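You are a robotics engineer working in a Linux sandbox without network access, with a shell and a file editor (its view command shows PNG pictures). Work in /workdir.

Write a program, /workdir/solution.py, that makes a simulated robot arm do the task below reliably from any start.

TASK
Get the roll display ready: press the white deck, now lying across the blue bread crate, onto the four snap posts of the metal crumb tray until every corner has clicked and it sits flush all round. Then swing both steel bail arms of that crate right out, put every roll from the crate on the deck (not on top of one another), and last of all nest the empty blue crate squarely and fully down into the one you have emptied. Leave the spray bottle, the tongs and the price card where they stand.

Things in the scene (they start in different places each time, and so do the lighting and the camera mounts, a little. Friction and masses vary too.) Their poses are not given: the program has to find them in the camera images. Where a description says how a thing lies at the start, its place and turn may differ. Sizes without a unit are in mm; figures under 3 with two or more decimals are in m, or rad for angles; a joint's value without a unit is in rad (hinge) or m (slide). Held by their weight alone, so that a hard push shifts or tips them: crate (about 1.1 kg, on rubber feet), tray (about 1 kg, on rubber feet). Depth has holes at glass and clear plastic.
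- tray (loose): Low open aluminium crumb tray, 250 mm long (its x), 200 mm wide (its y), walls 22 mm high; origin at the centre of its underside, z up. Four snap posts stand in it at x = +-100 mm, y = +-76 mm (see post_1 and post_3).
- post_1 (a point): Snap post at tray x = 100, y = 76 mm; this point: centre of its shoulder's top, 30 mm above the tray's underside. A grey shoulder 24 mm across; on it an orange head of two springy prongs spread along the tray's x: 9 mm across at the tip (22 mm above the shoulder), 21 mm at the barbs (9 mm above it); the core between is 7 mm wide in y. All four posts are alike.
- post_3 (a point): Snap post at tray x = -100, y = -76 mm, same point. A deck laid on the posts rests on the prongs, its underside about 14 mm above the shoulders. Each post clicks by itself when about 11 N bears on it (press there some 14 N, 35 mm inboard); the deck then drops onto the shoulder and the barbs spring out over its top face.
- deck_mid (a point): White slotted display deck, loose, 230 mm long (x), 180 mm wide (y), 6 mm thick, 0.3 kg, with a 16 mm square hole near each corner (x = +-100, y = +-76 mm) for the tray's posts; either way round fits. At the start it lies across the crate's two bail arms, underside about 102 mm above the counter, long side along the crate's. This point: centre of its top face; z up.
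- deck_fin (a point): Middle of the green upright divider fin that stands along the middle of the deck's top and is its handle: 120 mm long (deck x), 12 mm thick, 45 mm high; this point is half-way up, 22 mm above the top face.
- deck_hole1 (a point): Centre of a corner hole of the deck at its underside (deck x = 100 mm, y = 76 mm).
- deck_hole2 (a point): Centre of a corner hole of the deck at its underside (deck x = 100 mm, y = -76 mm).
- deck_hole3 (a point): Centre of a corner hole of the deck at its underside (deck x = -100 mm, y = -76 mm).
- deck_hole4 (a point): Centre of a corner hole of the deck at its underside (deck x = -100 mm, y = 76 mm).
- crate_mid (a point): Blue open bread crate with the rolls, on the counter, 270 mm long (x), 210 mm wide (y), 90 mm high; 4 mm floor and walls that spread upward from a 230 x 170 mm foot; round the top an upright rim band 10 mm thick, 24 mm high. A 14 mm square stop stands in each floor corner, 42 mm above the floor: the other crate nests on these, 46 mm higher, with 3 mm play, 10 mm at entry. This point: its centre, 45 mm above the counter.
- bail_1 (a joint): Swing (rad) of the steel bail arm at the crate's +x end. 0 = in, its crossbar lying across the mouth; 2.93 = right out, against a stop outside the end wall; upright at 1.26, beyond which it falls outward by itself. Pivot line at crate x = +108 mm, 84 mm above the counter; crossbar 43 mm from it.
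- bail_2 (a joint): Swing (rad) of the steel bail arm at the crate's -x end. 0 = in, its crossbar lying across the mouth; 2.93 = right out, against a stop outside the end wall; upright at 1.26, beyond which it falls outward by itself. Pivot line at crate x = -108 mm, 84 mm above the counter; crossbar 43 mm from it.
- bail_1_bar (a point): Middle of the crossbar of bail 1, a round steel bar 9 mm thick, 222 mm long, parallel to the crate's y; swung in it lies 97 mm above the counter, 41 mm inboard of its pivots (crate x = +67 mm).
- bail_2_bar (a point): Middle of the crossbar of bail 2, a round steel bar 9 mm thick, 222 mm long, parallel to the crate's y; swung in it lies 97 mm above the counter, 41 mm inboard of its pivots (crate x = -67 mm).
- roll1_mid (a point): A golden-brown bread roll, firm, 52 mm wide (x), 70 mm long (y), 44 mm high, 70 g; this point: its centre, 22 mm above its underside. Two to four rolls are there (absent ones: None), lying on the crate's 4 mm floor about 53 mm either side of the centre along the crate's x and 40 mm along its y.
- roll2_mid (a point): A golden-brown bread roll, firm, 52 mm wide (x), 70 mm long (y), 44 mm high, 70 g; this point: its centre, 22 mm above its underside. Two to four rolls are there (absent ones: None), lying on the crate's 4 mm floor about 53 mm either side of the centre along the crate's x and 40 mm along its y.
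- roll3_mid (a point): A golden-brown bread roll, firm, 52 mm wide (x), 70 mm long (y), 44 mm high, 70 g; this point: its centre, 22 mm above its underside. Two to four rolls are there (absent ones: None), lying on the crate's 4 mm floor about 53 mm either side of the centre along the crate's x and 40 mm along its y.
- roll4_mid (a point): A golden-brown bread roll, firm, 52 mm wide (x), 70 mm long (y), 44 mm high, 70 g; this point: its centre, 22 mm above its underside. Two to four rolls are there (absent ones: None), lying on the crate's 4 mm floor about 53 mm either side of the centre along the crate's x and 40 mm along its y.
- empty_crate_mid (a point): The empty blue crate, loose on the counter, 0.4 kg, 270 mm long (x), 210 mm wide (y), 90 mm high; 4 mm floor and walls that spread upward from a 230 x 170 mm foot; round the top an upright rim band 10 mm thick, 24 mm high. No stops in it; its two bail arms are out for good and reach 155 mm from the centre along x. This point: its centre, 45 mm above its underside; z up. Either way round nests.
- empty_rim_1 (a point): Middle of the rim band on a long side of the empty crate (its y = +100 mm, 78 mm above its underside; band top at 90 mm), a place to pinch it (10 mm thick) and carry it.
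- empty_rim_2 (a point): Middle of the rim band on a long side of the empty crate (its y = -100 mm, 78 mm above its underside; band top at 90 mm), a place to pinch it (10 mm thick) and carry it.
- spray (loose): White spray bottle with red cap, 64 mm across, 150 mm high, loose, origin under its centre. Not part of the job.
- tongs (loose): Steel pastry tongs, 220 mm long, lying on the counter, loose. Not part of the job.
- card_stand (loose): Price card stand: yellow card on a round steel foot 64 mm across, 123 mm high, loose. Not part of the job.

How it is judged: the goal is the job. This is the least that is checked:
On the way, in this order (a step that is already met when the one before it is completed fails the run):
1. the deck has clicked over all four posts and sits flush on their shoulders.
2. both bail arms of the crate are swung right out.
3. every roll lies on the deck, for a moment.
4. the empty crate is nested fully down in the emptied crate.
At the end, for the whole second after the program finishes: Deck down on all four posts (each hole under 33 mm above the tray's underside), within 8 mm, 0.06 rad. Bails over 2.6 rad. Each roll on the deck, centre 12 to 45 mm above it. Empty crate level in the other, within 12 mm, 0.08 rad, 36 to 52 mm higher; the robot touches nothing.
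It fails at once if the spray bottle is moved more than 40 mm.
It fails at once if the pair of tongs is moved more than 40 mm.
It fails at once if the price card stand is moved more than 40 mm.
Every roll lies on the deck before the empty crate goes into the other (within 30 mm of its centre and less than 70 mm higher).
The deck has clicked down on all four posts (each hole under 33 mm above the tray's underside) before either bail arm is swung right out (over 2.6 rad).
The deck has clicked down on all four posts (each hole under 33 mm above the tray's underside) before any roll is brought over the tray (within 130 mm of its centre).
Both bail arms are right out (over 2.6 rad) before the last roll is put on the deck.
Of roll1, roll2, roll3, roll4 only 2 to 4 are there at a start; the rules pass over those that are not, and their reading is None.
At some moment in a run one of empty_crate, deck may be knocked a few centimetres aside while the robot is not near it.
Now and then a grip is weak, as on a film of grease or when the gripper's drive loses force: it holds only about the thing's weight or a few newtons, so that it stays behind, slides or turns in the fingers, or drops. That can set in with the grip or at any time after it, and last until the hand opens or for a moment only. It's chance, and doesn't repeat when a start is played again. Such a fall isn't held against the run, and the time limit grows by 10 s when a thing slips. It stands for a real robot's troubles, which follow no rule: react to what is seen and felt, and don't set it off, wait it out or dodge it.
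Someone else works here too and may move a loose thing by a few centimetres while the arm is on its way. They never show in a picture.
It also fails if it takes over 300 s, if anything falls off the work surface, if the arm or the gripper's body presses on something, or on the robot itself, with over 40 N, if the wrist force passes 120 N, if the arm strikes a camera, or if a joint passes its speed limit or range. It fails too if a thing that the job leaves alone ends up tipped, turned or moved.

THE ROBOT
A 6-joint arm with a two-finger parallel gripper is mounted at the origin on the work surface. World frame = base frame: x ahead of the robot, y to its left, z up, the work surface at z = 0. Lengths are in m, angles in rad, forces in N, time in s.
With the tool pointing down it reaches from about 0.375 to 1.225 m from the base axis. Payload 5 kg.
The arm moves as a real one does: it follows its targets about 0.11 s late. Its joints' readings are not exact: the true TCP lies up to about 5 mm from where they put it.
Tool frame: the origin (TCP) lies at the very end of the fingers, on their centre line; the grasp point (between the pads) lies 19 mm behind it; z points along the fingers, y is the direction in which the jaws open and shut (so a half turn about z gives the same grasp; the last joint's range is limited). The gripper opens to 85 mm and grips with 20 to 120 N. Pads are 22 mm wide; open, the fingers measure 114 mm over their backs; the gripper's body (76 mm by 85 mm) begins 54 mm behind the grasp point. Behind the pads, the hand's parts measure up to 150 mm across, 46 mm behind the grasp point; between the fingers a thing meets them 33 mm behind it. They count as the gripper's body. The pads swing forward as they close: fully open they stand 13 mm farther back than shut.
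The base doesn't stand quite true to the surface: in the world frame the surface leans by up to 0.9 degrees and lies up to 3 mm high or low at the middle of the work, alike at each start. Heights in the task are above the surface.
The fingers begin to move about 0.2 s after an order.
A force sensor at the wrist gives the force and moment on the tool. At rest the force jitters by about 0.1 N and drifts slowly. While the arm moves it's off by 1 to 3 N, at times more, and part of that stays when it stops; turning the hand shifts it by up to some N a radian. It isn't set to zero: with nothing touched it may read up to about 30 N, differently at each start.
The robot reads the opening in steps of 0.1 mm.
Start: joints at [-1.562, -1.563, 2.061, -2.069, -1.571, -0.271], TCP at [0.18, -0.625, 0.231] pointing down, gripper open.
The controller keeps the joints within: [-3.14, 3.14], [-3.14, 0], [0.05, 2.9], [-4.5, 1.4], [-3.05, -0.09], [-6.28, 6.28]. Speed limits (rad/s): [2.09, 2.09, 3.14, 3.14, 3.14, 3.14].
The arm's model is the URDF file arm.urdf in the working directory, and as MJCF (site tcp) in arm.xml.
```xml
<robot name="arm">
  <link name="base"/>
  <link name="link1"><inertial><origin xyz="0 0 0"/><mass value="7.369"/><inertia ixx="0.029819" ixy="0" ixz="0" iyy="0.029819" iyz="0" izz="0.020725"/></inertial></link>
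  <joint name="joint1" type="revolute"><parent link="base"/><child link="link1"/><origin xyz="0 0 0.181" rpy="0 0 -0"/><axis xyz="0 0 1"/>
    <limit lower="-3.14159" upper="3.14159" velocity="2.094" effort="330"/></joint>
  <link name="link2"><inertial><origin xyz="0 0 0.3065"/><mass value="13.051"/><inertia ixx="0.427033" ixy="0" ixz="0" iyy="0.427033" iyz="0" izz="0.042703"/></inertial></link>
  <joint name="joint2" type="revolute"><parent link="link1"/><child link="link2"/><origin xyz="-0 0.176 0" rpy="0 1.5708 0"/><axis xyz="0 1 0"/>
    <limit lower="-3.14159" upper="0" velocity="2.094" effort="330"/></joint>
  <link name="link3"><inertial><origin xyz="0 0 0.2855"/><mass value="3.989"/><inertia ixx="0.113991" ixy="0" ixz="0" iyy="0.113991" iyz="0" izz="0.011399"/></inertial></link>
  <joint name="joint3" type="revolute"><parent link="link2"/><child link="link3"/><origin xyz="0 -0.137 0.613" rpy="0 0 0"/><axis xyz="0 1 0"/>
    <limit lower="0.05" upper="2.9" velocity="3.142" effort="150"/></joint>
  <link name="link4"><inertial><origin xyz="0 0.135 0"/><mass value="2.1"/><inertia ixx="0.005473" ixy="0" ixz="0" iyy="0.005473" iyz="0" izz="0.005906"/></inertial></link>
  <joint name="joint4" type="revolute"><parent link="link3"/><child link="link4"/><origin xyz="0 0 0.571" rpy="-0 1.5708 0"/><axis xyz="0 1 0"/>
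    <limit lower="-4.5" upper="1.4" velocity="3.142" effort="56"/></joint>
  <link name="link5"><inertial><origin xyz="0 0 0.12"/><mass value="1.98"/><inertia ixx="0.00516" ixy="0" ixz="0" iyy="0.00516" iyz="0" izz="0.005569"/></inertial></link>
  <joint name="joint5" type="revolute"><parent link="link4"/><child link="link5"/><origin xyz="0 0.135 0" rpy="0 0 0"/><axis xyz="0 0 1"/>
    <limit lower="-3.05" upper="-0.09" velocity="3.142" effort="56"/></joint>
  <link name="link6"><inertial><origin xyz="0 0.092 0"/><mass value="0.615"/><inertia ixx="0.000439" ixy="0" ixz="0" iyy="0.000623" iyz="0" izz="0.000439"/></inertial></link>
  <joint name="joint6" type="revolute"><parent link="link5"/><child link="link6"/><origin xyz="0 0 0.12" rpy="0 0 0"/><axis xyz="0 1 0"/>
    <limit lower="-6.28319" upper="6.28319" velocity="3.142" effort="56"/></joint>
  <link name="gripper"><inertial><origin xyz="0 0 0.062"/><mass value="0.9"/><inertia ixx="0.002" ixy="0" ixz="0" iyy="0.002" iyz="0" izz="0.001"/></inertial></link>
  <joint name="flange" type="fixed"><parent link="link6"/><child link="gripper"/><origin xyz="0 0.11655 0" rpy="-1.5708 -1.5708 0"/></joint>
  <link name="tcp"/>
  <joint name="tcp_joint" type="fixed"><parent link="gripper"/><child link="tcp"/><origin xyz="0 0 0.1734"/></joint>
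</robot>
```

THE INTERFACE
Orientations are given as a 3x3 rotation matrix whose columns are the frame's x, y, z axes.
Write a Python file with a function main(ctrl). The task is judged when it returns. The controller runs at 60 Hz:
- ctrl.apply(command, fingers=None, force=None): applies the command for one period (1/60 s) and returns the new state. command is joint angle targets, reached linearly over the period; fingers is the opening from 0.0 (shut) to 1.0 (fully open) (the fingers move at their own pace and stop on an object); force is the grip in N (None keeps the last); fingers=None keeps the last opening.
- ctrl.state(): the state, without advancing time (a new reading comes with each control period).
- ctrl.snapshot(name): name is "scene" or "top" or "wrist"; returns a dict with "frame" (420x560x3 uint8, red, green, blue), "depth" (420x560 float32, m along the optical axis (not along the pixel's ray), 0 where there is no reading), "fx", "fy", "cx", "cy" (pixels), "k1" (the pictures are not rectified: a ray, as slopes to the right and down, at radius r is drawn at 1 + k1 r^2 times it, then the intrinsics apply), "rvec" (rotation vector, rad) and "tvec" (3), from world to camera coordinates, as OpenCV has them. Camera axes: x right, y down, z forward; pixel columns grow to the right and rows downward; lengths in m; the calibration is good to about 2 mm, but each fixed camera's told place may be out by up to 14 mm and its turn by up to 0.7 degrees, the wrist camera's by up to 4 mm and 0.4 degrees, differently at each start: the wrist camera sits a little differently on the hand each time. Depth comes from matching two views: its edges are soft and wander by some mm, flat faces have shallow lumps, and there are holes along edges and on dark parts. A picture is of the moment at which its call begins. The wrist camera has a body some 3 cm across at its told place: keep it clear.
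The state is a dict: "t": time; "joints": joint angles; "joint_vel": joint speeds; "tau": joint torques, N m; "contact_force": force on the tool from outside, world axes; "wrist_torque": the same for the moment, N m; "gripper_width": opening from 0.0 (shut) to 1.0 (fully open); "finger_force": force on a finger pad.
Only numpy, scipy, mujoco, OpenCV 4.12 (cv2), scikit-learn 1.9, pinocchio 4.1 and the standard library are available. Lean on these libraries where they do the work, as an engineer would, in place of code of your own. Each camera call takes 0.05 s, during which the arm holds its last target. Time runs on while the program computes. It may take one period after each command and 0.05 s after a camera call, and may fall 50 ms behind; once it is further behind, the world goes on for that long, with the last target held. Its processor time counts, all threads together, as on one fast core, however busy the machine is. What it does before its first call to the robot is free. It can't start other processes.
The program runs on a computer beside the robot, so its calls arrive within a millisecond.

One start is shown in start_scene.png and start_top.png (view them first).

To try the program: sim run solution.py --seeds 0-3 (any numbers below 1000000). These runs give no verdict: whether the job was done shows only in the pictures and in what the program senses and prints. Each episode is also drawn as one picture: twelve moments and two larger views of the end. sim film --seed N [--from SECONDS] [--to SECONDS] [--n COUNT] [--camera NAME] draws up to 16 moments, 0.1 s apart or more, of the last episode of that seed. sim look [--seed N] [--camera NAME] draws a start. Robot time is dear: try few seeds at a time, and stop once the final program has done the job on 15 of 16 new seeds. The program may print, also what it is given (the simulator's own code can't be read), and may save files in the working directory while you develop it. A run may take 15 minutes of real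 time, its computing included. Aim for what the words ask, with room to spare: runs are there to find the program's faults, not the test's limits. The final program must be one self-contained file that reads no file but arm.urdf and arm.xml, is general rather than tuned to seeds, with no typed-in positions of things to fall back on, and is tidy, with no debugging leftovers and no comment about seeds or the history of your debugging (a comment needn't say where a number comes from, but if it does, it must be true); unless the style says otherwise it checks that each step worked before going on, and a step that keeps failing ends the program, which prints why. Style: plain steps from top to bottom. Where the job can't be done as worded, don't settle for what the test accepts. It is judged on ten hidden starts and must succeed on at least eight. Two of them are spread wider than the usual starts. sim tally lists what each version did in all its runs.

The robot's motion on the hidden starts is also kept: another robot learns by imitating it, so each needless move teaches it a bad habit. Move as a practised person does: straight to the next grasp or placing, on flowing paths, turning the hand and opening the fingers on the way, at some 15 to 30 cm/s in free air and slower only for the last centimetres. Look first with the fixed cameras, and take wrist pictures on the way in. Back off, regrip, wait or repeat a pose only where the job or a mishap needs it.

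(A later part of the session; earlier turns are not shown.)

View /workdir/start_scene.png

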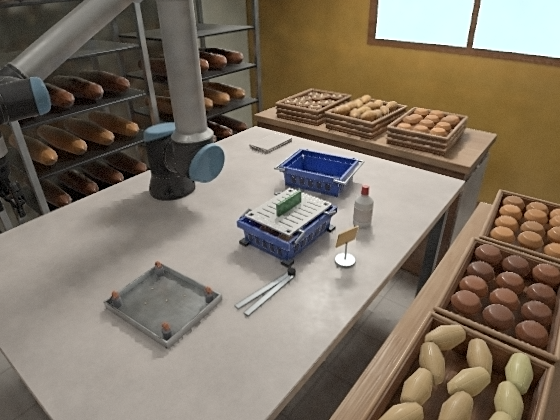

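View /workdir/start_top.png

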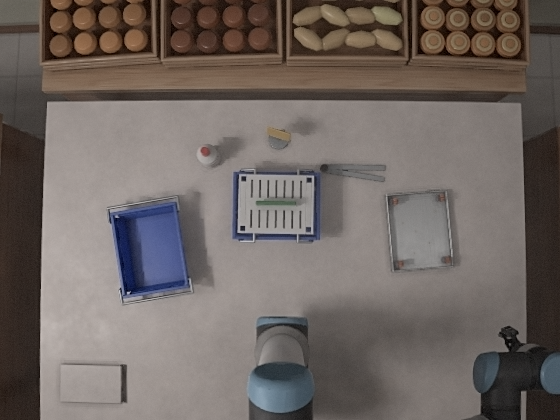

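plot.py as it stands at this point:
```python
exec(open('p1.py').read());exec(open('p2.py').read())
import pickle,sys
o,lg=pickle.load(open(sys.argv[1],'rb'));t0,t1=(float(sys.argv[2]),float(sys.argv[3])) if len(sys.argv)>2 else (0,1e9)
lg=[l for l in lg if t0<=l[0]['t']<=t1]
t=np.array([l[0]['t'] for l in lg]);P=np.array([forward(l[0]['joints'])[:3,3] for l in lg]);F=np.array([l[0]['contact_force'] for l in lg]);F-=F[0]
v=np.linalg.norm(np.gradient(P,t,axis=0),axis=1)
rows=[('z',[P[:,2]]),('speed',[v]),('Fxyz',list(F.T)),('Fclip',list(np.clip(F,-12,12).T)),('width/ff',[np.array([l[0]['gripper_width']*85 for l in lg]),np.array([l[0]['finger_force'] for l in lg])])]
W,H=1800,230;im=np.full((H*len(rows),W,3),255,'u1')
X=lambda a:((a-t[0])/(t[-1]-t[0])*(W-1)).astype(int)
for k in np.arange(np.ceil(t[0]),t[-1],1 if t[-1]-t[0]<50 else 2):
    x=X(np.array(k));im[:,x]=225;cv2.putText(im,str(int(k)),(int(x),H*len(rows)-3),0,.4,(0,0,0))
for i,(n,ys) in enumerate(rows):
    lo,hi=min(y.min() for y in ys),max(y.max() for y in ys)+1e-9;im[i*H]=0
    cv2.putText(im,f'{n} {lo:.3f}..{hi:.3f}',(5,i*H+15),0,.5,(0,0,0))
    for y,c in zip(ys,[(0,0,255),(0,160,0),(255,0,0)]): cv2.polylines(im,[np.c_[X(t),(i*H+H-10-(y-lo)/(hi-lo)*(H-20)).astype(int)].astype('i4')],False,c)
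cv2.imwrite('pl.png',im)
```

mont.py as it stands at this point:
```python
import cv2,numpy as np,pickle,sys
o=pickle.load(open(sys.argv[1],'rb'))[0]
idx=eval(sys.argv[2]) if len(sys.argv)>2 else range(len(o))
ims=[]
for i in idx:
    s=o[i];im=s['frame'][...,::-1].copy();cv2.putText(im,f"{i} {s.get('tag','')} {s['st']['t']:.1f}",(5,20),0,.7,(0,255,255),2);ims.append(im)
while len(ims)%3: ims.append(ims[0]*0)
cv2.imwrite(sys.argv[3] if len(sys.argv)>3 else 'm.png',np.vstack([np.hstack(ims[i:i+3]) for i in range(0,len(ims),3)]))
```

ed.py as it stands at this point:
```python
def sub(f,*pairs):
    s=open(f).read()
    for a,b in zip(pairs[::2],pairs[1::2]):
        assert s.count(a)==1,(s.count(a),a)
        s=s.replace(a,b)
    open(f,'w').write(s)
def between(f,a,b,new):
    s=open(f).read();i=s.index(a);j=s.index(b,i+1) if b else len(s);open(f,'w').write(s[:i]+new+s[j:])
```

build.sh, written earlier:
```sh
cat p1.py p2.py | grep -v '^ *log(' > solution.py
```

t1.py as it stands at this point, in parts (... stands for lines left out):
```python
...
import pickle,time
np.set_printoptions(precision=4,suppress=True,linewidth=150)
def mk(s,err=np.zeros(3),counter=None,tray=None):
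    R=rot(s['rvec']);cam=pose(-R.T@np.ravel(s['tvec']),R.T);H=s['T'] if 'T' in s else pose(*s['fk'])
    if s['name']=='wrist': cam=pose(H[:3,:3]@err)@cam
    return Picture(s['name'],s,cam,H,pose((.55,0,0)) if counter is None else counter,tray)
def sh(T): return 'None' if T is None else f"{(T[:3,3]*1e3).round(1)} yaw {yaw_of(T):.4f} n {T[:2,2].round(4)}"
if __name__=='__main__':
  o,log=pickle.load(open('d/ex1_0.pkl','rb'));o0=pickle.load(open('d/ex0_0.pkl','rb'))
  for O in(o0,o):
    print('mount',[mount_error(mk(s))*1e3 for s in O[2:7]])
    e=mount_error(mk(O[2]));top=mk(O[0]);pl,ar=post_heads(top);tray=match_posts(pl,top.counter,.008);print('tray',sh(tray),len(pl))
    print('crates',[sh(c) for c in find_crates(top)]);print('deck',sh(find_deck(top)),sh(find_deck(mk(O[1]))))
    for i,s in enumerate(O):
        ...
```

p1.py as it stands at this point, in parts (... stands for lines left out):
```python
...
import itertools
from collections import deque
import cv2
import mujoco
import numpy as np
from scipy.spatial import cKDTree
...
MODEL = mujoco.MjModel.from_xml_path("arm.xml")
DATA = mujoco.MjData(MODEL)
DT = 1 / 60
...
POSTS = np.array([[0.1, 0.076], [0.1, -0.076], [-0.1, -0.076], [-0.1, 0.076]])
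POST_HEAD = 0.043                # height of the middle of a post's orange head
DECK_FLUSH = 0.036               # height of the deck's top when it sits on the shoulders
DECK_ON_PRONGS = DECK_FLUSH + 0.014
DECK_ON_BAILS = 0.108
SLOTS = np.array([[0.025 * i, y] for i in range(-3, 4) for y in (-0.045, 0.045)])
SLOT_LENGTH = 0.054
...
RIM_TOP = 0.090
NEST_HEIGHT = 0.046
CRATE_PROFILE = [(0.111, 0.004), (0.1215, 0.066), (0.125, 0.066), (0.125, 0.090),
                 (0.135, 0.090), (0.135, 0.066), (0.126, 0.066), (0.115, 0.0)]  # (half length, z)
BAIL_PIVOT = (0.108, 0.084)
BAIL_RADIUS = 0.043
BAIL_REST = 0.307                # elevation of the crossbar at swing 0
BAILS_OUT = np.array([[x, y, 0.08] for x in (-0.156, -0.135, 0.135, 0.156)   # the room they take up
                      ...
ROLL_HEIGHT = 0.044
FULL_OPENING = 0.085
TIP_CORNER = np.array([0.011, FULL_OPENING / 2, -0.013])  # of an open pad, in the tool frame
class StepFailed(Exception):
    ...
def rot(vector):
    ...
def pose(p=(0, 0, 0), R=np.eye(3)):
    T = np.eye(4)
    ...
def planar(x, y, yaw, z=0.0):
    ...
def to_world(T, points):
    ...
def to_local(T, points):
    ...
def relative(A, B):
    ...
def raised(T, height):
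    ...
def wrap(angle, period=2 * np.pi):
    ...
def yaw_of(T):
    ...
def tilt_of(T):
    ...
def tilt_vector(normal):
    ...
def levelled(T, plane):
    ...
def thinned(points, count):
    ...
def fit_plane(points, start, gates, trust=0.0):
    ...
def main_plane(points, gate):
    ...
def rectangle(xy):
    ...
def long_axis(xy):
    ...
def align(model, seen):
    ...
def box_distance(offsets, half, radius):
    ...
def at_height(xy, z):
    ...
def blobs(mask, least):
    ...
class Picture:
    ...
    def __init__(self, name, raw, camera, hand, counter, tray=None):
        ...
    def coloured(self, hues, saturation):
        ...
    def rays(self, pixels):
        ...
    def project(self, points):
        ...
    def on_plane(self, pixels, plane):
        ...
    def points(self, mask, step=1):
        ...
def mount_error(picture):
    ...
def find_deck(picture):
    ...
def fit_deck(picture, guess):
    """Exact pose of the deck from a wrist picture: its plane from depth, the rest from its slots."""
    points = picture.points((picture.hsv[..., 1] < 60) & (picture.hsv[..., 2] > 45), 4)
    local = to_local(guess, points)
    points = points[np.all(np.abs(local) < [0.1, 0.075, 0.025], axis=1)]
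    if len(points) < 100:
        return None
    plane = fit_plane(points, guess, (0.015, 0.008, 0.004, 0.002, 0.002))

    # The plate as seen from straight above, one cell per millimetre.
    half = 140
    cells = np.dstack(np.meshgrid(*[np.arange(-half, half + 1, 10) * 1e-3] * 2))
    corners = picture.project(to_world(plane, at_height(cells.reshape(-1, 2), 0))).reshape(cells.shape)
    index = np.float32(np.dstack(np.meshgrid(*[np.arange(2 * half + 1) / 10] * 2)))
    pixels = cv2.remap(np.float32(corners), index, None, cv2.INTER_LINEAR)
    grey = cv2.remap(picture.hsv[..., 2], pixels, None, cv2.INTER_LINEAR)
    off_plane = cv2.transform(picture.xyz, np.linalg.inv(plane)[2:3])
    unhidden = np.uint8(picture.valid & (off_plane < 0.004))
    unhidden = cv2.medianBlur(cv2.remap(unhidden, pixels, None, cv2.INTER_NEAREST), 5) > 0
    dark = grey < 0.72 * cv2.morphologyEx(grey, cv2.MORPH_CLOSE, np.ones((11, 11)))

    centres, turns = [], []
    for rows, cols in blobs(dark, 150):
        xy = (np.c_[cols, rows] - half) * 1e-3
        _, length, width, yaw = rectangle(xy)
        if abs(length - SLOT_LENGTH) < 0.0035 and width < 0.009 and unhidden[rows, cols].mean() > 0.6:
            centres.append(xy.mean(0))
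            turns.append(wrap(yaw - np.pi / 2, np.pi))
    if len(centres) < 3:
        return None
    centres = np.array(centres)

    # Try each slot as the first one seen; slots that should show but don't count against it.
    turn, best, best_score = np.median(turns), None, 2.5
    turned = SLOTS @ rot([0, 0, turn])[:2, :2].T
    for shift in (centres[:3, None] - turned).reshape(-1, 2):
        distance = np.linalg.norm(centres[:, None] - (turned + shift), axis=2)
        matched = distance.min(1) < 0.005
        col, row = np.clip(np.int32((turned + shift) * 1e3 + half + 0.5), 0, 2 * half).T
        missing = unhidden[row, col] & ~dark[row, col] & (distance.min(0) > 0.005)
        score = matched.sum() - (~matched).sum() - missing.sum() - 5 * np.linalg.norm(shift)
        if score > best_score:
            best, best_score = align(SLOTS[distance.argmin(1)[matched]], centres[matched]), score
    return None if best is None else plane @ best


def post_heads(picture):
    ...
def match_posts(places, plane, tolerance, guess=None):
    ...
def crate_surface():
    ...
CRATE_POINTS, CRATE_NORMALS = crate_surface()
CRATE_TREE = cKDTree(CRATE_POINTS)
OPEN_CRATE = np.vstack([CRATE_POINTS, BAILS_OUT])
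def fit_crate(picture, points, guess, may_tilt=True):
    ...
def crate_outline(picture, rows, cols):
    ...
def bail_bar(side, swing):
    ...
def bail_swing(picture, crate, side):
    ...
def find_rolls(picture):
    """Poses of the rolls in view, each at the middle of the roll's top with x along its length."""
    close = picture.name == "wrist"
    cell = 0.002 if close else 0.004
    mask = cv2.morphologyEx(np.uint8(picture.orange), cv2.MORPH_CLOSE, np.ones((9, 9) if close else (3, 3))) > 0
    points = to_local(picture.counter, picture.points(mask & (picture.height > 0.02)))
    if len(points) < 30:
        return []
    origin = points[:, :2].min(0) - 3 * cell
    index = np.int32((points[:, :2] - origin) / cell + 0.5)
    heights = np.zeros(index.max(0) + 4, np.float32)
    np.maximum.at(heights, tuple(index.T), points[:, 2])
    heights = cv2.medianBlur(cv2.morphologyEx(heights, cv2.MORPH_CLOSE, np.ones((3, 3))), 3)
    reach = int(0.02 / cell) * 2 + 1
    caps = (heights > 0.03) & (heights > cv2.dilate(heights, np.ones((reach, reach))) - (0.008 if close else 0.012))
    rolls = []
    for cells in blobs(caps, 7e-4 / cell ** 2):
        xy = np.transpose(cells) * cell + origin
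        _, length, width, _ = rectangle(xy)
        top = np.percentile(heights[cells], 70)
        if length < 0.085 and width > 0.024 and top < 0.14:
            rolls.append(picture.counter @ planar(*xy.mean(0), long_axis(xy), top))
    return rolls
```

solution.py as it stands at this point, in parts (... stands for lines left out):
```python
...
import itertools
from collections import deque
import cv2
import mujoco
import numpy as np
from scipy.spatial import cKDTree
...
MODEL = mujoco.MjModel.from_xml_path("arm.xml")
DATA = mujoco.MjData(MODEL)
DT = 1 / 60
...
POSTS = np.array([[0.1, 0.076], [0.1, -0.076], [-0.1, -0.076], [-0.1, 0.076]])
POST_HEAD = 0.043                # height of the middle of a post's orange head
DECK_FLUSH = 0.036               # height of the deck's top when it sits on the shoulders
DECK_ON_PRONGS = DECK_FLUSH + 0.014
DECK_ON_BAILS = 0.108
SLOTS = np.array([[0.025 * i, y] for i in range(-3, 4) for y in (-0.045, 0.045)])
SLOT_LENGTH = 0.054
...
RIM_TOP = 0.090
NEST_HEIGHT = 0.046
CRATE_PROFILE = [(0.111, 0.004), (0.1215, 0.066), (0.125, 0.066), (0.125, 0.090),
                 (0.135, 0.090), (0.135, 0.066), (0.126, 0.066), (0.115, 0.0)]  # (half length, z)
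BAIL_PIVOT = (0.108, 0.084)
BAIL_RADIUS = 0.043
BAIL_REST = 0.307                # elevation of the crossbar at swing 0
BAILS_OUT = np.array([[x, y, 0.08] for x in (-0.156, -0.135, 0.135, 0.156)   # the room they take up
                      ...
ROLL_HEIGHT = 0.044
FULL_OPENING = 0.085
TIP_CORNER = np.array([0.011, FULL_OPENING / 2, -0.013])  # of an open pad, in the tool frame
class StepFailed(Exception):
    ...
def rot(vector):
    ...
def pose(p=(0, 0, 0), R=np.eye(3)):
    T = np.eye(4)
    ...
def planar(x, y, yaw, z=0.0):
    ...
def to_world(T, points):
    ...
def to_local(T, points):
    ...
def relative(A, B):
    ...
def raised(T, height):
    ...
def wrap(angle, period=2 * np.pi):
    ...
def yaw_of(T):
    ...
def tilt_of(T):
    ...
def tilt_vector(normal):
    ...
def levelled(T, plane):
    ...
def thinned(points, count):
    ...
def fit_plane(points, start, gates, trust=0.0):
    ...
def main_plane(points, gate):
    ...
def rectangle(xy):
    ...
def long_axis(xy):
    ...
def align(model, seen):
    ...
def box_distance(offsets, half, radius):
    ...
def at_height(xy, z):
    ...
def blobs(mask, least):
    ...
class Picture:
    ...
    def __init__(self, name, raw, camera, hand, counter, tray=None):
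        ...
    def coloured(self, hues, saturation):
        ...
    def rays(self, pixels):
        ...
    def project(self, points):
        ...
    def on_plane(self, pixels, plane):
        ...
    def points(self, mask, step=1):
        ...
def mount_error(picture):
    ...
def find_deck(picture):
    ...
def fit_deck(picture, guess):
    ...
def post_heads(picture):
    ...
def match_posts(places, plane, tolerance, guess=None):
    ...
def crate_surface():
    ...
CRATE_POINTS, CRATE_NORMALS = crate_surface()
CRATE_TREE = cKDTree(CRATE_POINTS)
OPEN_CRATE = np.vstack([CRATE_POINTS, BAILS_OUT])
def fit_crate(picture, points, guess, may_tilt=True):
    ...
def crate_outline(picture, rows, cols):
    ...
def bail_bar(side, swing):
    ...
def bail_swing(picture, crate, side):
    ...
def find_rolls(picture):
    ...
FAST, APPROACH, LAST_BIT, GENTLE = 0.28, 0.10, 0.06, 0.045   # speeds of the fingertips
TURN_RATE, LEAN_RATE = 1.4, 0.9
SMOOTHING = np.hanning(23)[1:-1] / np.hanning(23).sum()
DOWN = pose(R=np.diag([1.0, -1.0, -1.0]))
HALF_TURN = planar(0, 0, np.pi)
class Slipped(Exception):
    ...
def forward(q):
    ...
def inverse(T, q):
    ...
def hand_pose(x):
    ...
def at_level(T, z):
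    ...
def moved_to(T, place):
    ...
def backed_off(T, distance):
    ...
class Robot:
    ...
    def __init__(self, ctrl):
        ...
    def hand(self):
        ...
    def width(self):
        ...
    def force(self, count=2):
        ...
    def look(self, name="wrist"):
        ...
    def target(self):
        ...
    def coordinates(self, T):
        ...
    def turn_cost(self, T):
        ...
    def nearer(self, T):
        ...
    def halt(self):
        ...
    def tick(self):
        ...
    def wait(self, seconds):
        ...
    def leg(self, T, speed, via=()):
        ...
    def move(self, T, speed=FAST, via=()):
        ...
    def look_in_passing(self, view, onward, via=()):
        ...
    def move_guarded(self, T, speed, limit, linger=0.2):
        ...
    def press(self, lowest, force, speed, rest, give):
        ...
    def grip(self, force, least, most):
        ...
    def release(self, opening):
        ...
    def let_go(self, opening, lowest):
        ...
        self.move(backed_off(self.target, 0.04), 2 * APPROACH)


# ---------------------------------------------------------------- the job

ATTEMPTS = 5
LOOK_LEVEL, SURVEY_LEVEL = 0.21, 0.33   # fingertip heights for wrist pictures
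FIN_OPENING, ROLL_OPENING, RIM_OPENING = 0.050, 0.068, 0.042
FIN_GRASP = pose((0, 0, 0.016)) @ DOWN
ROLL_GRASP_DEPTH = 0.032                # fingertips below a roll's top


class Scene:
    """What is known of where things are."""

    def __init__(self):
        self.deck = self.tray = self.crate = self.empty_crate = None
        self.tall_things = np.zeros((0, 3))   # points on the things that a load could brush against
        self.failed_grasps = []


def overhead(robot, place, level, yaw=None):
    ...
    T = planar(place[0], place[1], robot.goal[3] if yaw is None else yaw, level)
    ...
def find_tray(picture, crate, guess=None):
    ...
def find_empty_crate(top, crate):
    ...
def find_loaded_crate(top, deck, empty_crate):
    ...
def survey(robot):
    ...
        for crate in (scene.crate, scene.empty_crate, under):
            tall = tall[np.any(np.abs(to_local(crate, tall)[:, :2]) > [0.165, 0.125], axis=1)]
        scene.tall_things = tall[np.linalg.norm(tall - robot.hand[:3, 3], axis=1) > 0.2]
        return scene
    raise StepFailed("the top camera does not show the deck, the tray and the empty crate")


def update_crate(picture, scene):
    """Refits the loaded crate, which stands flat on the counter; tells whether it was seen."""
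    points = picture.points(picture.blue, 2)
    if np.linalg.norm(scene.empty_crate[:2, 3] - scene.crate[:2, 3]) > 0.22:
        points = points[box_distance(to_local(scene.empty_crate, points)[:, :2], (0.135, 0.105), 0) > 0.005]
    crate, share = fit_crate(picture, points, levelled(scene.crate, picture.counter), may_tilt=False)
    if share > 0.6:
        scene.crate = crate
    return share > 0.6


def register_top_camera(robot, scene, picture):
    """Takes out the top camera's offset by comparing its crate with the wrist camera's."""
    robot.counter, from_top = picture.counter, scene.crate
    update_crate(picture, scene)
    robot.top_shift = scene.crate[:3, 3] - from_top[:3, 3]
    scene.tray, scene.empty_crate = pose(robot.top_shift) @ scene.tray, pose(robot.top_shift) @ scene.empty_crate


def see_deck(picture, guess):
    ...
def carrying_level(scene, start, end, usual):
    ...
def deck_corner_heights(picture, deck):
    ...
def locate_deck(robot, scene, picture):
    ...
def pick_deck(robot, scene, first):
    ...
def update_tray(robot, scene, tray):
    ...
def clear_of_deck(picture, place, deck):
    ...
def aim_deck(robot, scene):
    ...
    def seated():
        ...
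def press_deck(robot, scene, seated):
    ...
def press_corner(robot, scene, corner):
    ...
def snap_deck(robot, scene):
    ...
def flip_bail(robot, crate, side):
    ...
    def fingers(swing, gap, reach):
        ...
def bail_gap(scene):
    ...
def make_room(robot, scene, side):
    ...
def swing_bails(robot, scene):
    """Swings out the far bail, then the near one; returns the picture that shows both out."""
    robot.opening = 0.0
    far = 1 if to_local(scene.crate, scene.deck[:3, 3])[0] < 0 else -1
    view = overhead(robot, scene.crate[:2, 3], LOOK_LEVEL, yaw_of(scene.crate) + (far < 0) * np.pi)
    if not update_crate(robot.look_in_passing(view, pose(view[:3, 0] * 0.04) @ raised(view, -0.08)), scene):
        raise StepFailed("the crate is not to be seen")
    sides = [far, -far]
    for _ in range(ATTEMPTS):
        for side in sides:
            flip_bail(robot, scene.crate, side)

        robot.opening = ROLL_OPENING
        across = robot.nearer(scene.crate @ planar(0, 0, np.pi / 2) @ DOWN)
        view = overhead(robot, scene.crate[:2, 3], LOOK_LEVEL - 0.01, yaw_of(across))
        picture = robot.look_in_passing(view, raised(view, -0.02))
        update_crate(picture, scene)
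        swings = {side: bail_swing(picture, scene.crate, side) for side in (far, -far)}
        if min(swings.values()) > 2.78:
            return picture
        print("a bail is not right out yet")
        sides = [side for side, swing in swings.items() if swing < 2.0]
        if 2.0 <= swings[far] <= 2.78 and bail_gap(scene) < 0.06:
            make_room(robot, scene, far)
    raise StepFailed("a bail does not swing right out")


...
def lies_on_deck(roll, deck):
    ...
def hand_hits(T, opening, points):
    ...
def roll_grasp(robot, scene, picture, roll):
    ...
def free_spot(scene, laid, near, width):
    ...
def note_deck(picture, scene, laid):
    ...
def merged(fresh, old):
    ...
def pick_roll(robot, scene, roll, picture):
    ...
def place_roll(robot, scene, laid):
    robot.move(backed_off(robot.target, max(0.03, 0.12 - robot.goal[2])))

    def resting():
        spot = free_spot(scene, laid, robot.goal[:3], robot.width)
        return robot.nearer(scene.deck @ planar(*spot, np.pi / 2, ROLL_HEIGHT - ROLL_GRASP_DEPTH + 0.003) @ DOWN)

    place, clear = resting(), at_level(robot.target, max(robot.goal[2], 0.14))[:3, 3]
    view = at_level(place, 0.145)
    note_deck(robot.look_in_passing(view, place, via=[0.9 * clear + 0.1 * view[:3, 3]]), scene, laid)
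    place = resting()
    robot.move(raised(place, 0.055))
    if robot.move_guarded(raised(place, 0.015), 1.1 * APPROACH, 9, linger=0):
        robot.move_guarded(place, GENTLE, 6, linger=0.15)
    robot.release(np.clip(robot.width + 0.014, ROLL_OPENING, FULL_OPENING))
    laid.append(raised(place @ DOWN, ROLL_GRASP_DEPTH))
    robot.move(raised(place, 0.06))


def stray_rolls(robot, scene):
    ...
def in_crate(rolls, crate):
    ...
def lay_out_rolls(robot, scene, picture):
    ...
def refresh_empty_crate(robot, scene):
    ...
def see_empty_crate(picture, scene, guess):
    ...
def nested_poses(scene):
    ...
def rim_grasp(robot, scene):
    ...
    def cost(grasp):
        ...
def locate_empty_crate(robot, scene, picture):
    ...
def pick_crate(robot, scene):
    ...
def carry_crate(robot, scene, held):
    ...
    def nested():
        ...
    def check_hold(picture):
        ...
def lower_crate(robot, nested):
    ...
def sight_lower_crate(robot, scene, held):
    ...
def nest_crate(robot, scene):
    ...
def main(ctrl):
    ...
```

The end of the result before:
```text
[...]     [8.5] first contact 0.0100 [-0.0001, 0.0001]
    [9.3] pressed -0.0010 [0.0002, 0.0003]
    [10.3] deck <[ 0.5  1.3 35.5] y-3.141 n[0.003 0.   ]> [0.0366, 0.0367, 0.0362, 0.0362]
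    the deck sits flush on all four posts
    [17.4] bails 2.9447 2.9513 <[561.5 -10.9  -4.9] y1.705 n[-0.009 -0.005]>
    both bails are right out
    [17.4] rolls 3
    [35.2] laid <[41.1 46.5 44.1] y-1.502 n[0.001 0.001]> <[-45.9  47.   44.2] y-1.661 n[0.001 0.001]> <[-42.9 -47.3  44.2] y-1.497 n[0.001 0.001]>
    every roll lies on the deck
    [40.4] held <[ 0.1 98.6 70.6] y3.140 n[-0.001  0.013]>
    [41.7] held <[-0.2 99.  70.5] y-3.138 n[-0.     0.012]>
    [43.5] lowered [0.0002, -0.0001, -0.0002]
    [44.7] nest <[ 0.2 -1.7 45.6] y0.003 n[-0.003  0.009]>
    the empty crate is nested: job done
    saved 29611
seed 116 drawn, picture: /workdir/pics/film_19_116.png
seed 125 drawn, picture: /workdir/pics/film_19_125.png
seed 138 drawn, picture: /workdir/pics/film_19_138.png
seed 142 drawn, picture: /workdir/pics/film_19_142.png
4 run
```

```bash
cd /workdir; python plot.py d/r37413.pkl 17 45; python mont.py d/r37413.pkl "[9,10,11,12,-9,-8,-7,-2,-1]"
```

View /workdir/pl.png

View /workdir/m.png

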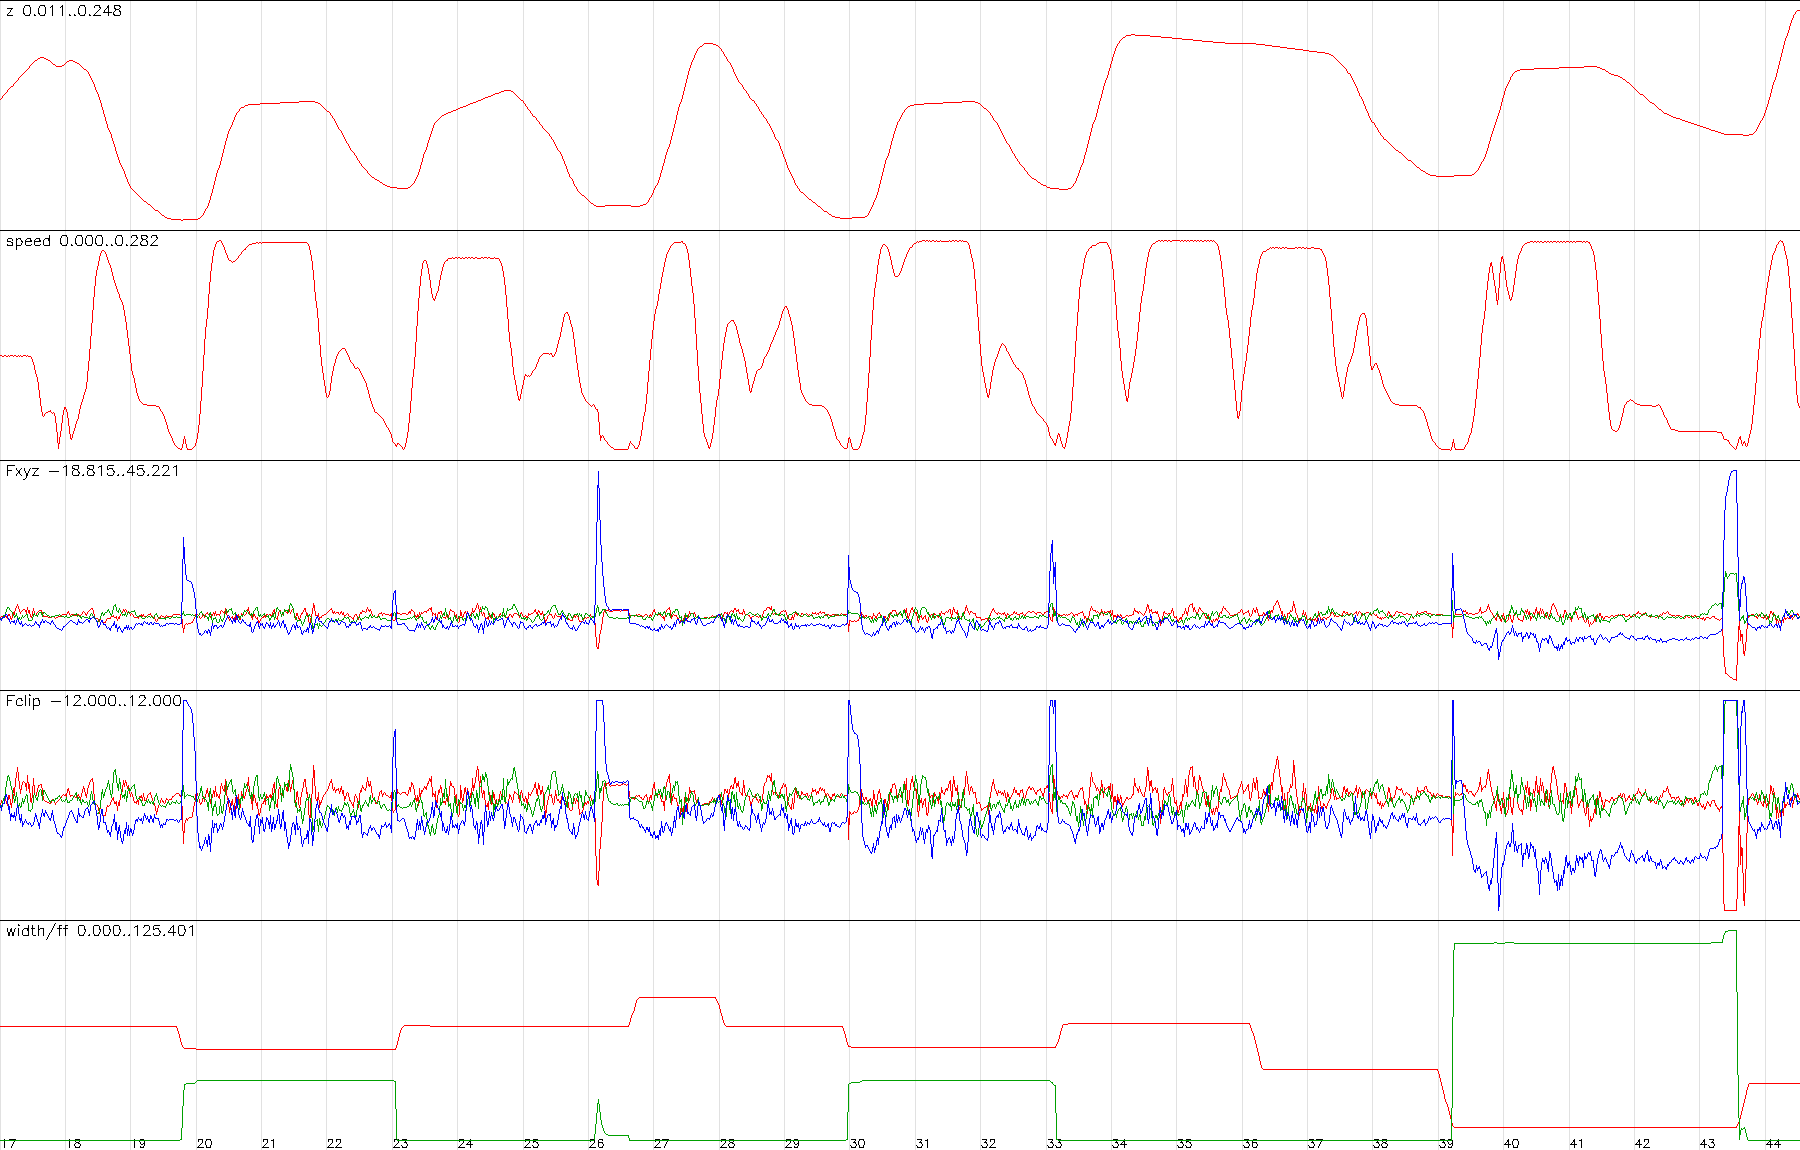

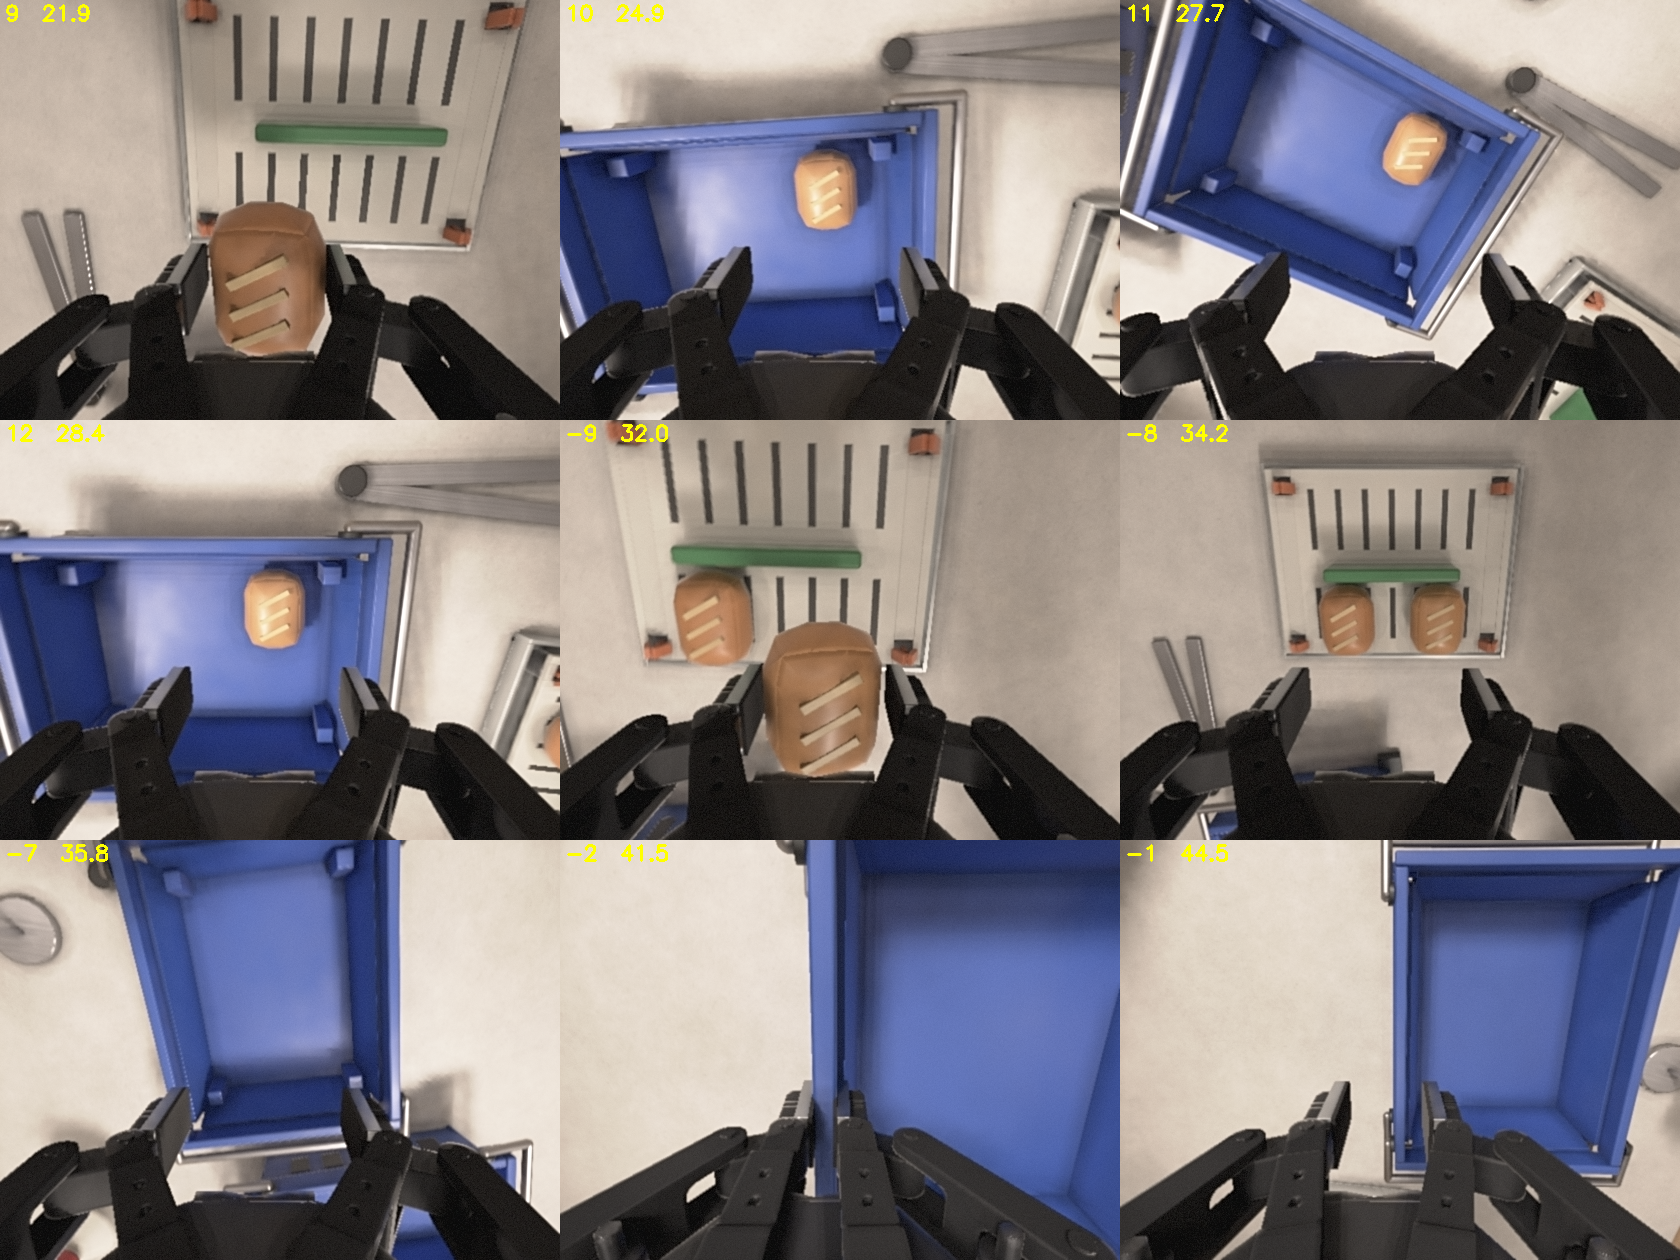

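```bash
cd /workdir; cat > t8.py <<'E'
exec(open('t1.py').read().split("if __name__")[0]);exec(open('p2.py').read())
def log(*a):pass
import glob
Y=[];DY=[]
for f in sorted(glob.glob('d/r*.pkl')):
    o,_=pickle.load(open(f,'rb'));e=mount_error(mk(o[0]));t=mk(o[1]);sc=Scene();u=levelled(find_deck(t),t.counter);sc.empty_crate=find_empty_crate(t,u);sc.crate=find_loaded_crate(t,raised(u,.108),sc.empty_crate)
    ys=[];dy=[];n=[];cs=[]
    for s in o[2:]:
        if s['name']!='wrist' or s['st']['finger_force']>105 or s is o[-1]:continue
        p=mk(s,e)
        if np.linalg.norm(p.hand[:2,3]-sc.crate[:2,3])<.1 and update_crate(p,sc):
            cs.append((sc.crate[:2,3]*1e3).round(1).tolist())
            if s['st']['gripper_width']>.7:
                r=in_crate(find_rolls(p),sc.crate);n.append(len(r));ys+=[round(wrap(yaw_of(relative(sc.crate,x))-np.pi/2,np.pi),2).item() for x in r]
        d=see_deck(p,pose())
        if d is not None and d[2,3]<.04 and s['st']['t']>15: dy.append(round(wrap(yaw_of(d),np.pi),3).item())
    print(f[2:8],n,ys,'deck',dy,'crate',cs[0],cs[-2:])
E
python t8.py; python - <<'E'
from ed import *
sub('p1.py','''    mask = cv2.morphologyEx(np.uint8(picture.orange), cv2.MORPH_CLOSE, np.ones((9, 9) if close else (3, 3))) > 0
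''','''    mask = np.zeros(picture.depth.shape, np.uint8)
    joined = cv2.morphologyEx(np.uint8(picture.orange), cv2.MORPH_CLOSE, np.ones((7, 7) if close else (3, 3)))
    for rows, cols in blobs(joined, 300 if close else 30):   # whole outlines, highlights and all
        cv2.fillConvexPoly(mask, cv2.convexHull(np.int32(np.c_[cols, rows])), 1)
    mask = (mask > 0) & ~picture.green & ~picture.blue & (picture.depth > 0.17)
''',
'''            centres.append(xy.mean(0))
            turns.append(wrap(yaw - np.pi / 2, np.pi))
''','''            centres.append(xy.mean(0))
            turns.append(wrap(long_axis(xy) - np.pi / 2, np.pi))
''','_, length, width, yaw = rectangle(xy)\n        if abs(length - SLOT','_, length, width, _ = rectangle(xy)\n        if abs(length - SLOT',
'''    centres = np.array(centres)
''','''    centres, turns = np.array(centres), np.array(turns)
    to_end = SLOT_LENGTH / 2 * np.c_[-np.sin(turns), np.cos(turns)]
''',
'''            best, best_score = align(SLOTS[distance.argmin(1)[matched]], centres[matched]), score
''','''            model = SLOTS[distance.argmin(1)[matched]]
            best = align(np.vstack([model + [0, end * SLOT_LENGTH / 2] for end in (1, -1)]),
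                         np.vstack([(centres + end * to_end)[matched] for end in (1, -1)]))
            best_score = score
''')
sub('p2.py','''    if share > 0.6:
        scene.crate = crate
    return share > 0.6
''','''    if share < 0.6:
        return False

    # What is left of the camera's error turns with the hand, so views at several turns cancel it.
    if np.linalg.norm(crate[:2, 3] - scene.crate[:2, 3]) > 0.008:
        scene.crate_views = []
    scene.crate_views.append(np.c_[np.eye(2), picture.hand[:2, :2], crate[:2, 3]])
    rows = np.vstack([*scene.crate_views, 0.5 * np.eye(2, 5, 2)])
    crate[:2, 3] = np.linalg.lstsq(rows[:, :4], rows[:, 4], rcond=None)[0][:2]
    scene.crate = crate
    return True
''','        self.failed_grasps = []\n','        self.crate_views, self.failed_grasps = [], []\n','0.050, 0.068, 0.042','0.050, 0.072, 0.042',
'np.clip(robot.width + 0.014, ROLL_OPENING, FULL_OPENING)','min(robot.width + 0.015, FULL_OPENING)')
E
echo; python t8.py
```

```text
r11798 [2, 1, 0] [0.03, 0.06, 0.04] deck [-0.108, -0.139, -0.142, -0.142] crate [539.4, 78.2] [[540.5, 79.3], [540.6, 80.6]]
r1313. [4, 2, 2, 1, 0] [-0.03, 0.03, 0.07, -0.06, 0.11, -0.11, -0.08, 0.05, 0.04] deck [-0.108, -0.106, -0.099, -0.115] crate [573.6, -85.6] [[572.9, -83.3], [572.9, -85.5]]
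r22973 [3] [-0.02, -0.02, 0.0] deck [-0.054, -0.053, -0.045, -0.05, -0.047, -0.047, -0.049, -0.05, -0.049, -0.048, -0.047, -0.045, -0.05, -0.05, -0.048, -0.044, -0.048, -0.049, -0.051, -0.049, -0.049, -0.052, -0.048, -0.051, -0.049] crate [562.3, 3.1] [[561.5, 3.0], [562.3, 5.1]]
r24865 [4, 3, 2, 1, 0] [-0.02, -0.06, 0.02, 0.08, 0.02, 0.04, 0.06, 0.01, -0.02, -0.0] deck [0.111, 0.117, 0.135] crate [521.9, 112.2] [[521.6, 113.7], [521.4, 111.7]]
r29611 [3, 2, 1, 0] [0.1, 0.16, 0.04, 0.03, 0.01, 0.05] deck [-0.076, -0.072, -0.082, -0.079, -0.095] crate [561.7, -12.7] [[561.3, -10.9], [559.1, -10.4]]
r37413 [2, 2, 1, 1, 1, 0] [-0.01, -0.02, 0.08, -0.02, 0.44, -0.03, 0.68] deck [0.008, 0.011, 0.016] crate [580.3, -37.4] [[581.8, -33.3], [579.6, -37.5]]
r37770 [3, 3, 2, 1, 0] [0.13, -0.03, -0.02, 0.01, 0.02, -0.0, 0.02, 0.0, 0.02] deck [0.019, 0.018, 0.02, 0.016, 0.007, 0.009, 0.031] crate [502.8, 127.7] [[502.5, 128.6], [502.6, 127.5]]
r37881 [3, 2, 1, 0] [0.04, -0.0, 0.12, 0.06, 0.05, 0.06] deck [-0.016, 0.014, -0.027, -0.018, -0.026] crate [525.9, -88.3] [[526.5, -86.6], [524.7, -86.2]]
r39841 [2, 2, 2, 1, 1, 0] [-0.03, 0.05, -0.01, 0.1, 0.02, 0.09, 0.08, -0.05] deck [-0.058, -0.046, -0.057, -0.046, -0.051] crate [503.3, 30.7] [[503.8, 32.1], [502.9, 30.0]]
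r45766 [3, 3, 1, 1, 0] [-0.08, 0.08, -0.05, 0.0, 0.09, -0.04, -0.04, 0.09] deck [0.119, 0.118, 0.122, 0.116, 0.125] crate [574.0, 37.9] [[571.2, 59.6], [571.0, 59.2]]
r5097. [4, 3, 2, 1, 0] [0.0, -0.04, -0.02, -0.09, 0.0, -0.05, -0.03, 0.01, -0.04, -0.03] deck [-0.109, -0.107, -0.093, -0.114, -0.107] crate [567.9, -99.3] [[565.1, -96.3], [563.8, -95.7]]
r5174. [4, 3, 2, 1, 0] [-0.08, -0.07, 0.02, 0.02, -0.05, 0.07, 0.01, -0.02, -0.02, 0.03] deck [0.069, 0.068, 0.071] crate [568.0, -84.6] [[567.7, -81.2], [568.0, -83.9]]
r8272. [3, 1, 1, 0] [-0.03, 0.0, -0.1, -0.1, -0.07] deck [-0.14, -0.138, -0.136, -0.128] crate [621.6, -32.0] [[623.1, -31.5], [622.0, -32.0]]

r11798 [2, 1, 0] [0.03, 0.06, 0.09] deck [-0.118, -0.139, -0.143, -0.143] crate [539.4, 78.2] [[539.7, 79.4], [539.9, 79.4]]
r1313. [4, 2, 2, 1, 0] [-0.05, 0.04, -0.11, 0.05, 0.13, -0.05, -0.08, 0.05, 0.04] deck [-0.108, -0.106, -0.103, -0.112] crate [573.6, -85.6] [[572.4, -84.3], [572.4, -84.3]]
r22973 [3] [-0.03, 0.01, -0.0] deck [-0.054, -0.053, -0.046, -0.051, -0.048, -0.048, -0.05, -0.051, -0.05, -0.048, -0.048, -0.047, -0.05, -0.052, -0.048, -0.046, -0.049, -0.05, -0.051, -0.051, -0.049, -0.053, -0.049, -0.052, -0.049] crate [562.3, 3.1] [[561.9, 2.9], [561.2, 4.2]]
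r24865 [4, 3, 2, 1, 0] [0.0, -0.03, -0.02, 0.05, 0.02, 0.03, 0.05, 0.02, -0.04, -0.0] deck [0.111, 0.115, 0.121] crate [521.9, 112.2] [[521.3, 112.9], [521.2, 112.9]]
r29611 [3, 2, 1, 0] [0.08, 0.13, 0.03, 0.02, 0.01, 0.05] deck [-0.077, -0.079, -0.082, -0.081, -0.09] crate [561.7, -12.7] [[560.2, -12.0], [560.0, -11.9]]
r37413 [2, 2, 1, 1, 1, 0] [-0.01, -0.01, -0.02, -0.02, -0.02, -0.02, -0.01] deck [0.009, 0.011, 0.015] crate [580.3, -37.4] [[579.8, -34.4], [579.6, -34.5]]
r37770 [3, 3, 2, 1, 0] [0.08, -0.04, 0.01, 0.02, 0.01, 0.0, 0.03, -0.01, 0.03] deck [0.019, 0.018, 0.016, 0.017, 0.009, 0.013, 0.031] crate [502.8, 127.7] [[502.1, 129.2], [502.1, 129.1]]
r37881 [3, 2, 1, 0] [0.01, -0.04, 0.08, 0.05, 0.03, 0.05] deck [-0.022, -0.006, -0.026, -0.02, -0.026] crate [525.9, -88.3] [[525.4, -87.3], [525.3, -87.4]]
r39841 [2, 2, 2, 1, 1, 0] [-0.01, 0.05, -0.01, 0.12, 0.01, 0.09, 0.08, -0.05] deck [-0.058, -0.051, -0.056, -0.05, -0.051] crate [503.3, 30.7] [[503.0, 32.5], [502.9, 32.5]]
r45766 [3, 3, 1, 1, 0] [-0.04, 0.08, -0.07, 0.0, 0.07, -0.04, -0.03, 0.03] deck [0.119, 0.119, 0.123, 0.117, 0.125] crate [574.0, 37.9] [[572.3, 59.5], [571.2, 60.0]]
r5097. [4, 3, 2, 1, 0] [0.01, -0.02, -0.04, -0.07, 0.0, -0.04, -0.03, -0.0, -0.02, -0.02] deck [-0.102, -0.106, -0.093, -0.113, -0.106] crate [567.9, -99.3] [[565.3, -97.7], [565.3, -97.6]]
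r5174. [4, 3, 2, 1, 0] [-0.05, -0.07, 0.01, 0.04, -0.05, 0.07, 0.01, -0.02, -0.02, 0.03] deck [0.069, 0.068, 0.07] crate [568.0, -84.6] [[566.6, -82.6], [566.5, -82.6]]
r8272. [3, 1, 1, 0] [-0.02, 0.01, -0.08, -0.11, -0.06] deck [-0.14, -0.138, -0.137, -0.129] crate [621.6, -32.0] [[622.5, -30.5], [622.5, -30.6]]
```

```bash
cd /workdir; python - <<'E'
from ed import *
sub('p2.py','''        update_crate(picture, scene)
        swings = {side: bail_swing(picture, scene.crate, side) for side in (far, -far)}
''','''        update_crate(picture, scene)
        if 2.0 < bail_swing(picture, scene.crate, -far) <= BAIL_OUT:   # still bouncing on its stop
            robot.wait(0.25)
            picture = robot.look()
        swings = {side: bail_swing(picture, scene.crate, side) for side in (far, -far)}
''','min(swings.values()) > 2.78','min(swings.values()) > BAIL_OUT','swings[far] <= 2.78','swings[far] <= BAIL_OUT',
'ROLL_GRASP_DEPTH = 0.032 ','BAIL_OUT = 2.78                         # least measured swing that counts as right out\nROLL_GRASP_DEPTH = 0.032 ')
E
sh build.sh; grep -n 'log(' solution.py; python -c "import solution"; sim run solution.py --seeds 2000-2003;  sim run solution.py --seeds 2004-2007
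```

```text
seed 2000: ran (42.28 s)
  peaks (forces smoothed over 0.04 s; joint_speed as a share of its limit): {'wrist_N': 65.48, 'joint_speed': 0.59}; upsets: ['tray was moved 18 mm at 6.4 s']
  printed:
    the deck sits flush on all four posts
    both bails are right out
    every roll lies on the deck
    the empty crate is nested: job done
seed 2001: ran (47.35 s)
  peaks (forces smoothed over 0.04 s; joint_speed as a share of its limit): {'wrist_N': 68.08, 'joint_speed': 0.52}
  printed:
    the deck sits flush on all four posts
    both bails are right out
    every roll lies on the deck
    the empty crate is nested: job done
seed 2002: ran (55.67 s)
  peaks (forces smoothed over 0.04 s; joint_speed as a share of its limit): {'wrist_N': 68.21, 'joint_speed': 0.56}
  printed:
    the deck sits flush on all four posts
    both bails are right out
    every roll lies on the deck
    the empty crate is nested: job done
seed 2003: ran (39.93 s)
  peaks (forces smoothed over 0.04 s; joint_speed as a share of its limit): {'wrist_N': 67.84, 'joint_speed': 0.55}
  printed:
    the deck sits flush on all four posts
    both bails are right out
    every roll lies on the deck
    the empty crate is nested: job done
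seed 2000 drawn, picture: /workdir/pics/film_23_2000.png
seed 2001 drawn, picture: /workdir/pics/film_23_2001.png
seed 2002 drawn, picture: /workdir/pics/film_23_2002.png
seed 2003 drawn, picture: /workdir/pics/film_23_2003.png
4 run
seed 2004: ran (54.92 s)
  peaks (forces smoothed over 0.04 s; joint_speed as a share of its limit): {'wrist_N': 67.25, 'joint_speed': 0.53}; upsets: ['tray was moved 35 mm at 5.8 s', 'empty_crate knocked at 43.1 s']
  printed:
    the deck sits flush on all four posts
    both bails are right out
    every roll lies on the deck
    the empty crate is nested: job done
seed 2005: ran (51.05 s)
  peaks (forces smoothed over 0.04 s; joint_speed as a share of its limit): {'wrist_N': 71.7, 'joint_speed': 0.62}; upsets: ['tray was moved 27 mm at 6.6 s', 'empty_crate knocked at 28.3 s']
  printed:
    the deck stands on the tips of the posts: aiming again
    the deck sits flush on all four posts
    both bails are right out
    every roll lies on the deck
    the empty crate is nested: job done
seed 2006: ran (52.4 s)
  peaks (forces smoothed over 0.04 s; joint_speed as a share of its limit): {'wrist_N': 66.79, 'joint_speed': 0.53}; upsets: ['tray was moved 24 mm at 6.4 s']
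  printed:
    the deck sits flush on all four posts
    both bails are right out
    every roll lies on the deck
    the empty crate is nested: job done
seed 2007: ran (50.85 s)
  peaks (forces smoothed over 0.04 s; joint_speed as a share of its limit): {'wrist_N': 74.1, 'joint_speed': 0.43}; upsets: ['tray was moved 34 mm at 6.1 s', 'empty_crate knocked at 38.1 s']
  printed:
    the deck sits flush on all four posts
    both bails are right out
    every roll lies on the deck
    the empty crate is nested: job done
seed 2004 drawn, picture: /workdir/pics/film_27_2004.png
seed 2005 drawn, picture: /workdir/pics/film_27_2005.png
seed 2006 drawn, picture: /workdir/pics/film_27_2006.png
seed 2007 drawn, picture: /workdir/pics/film_27_2007.png
4 run
```

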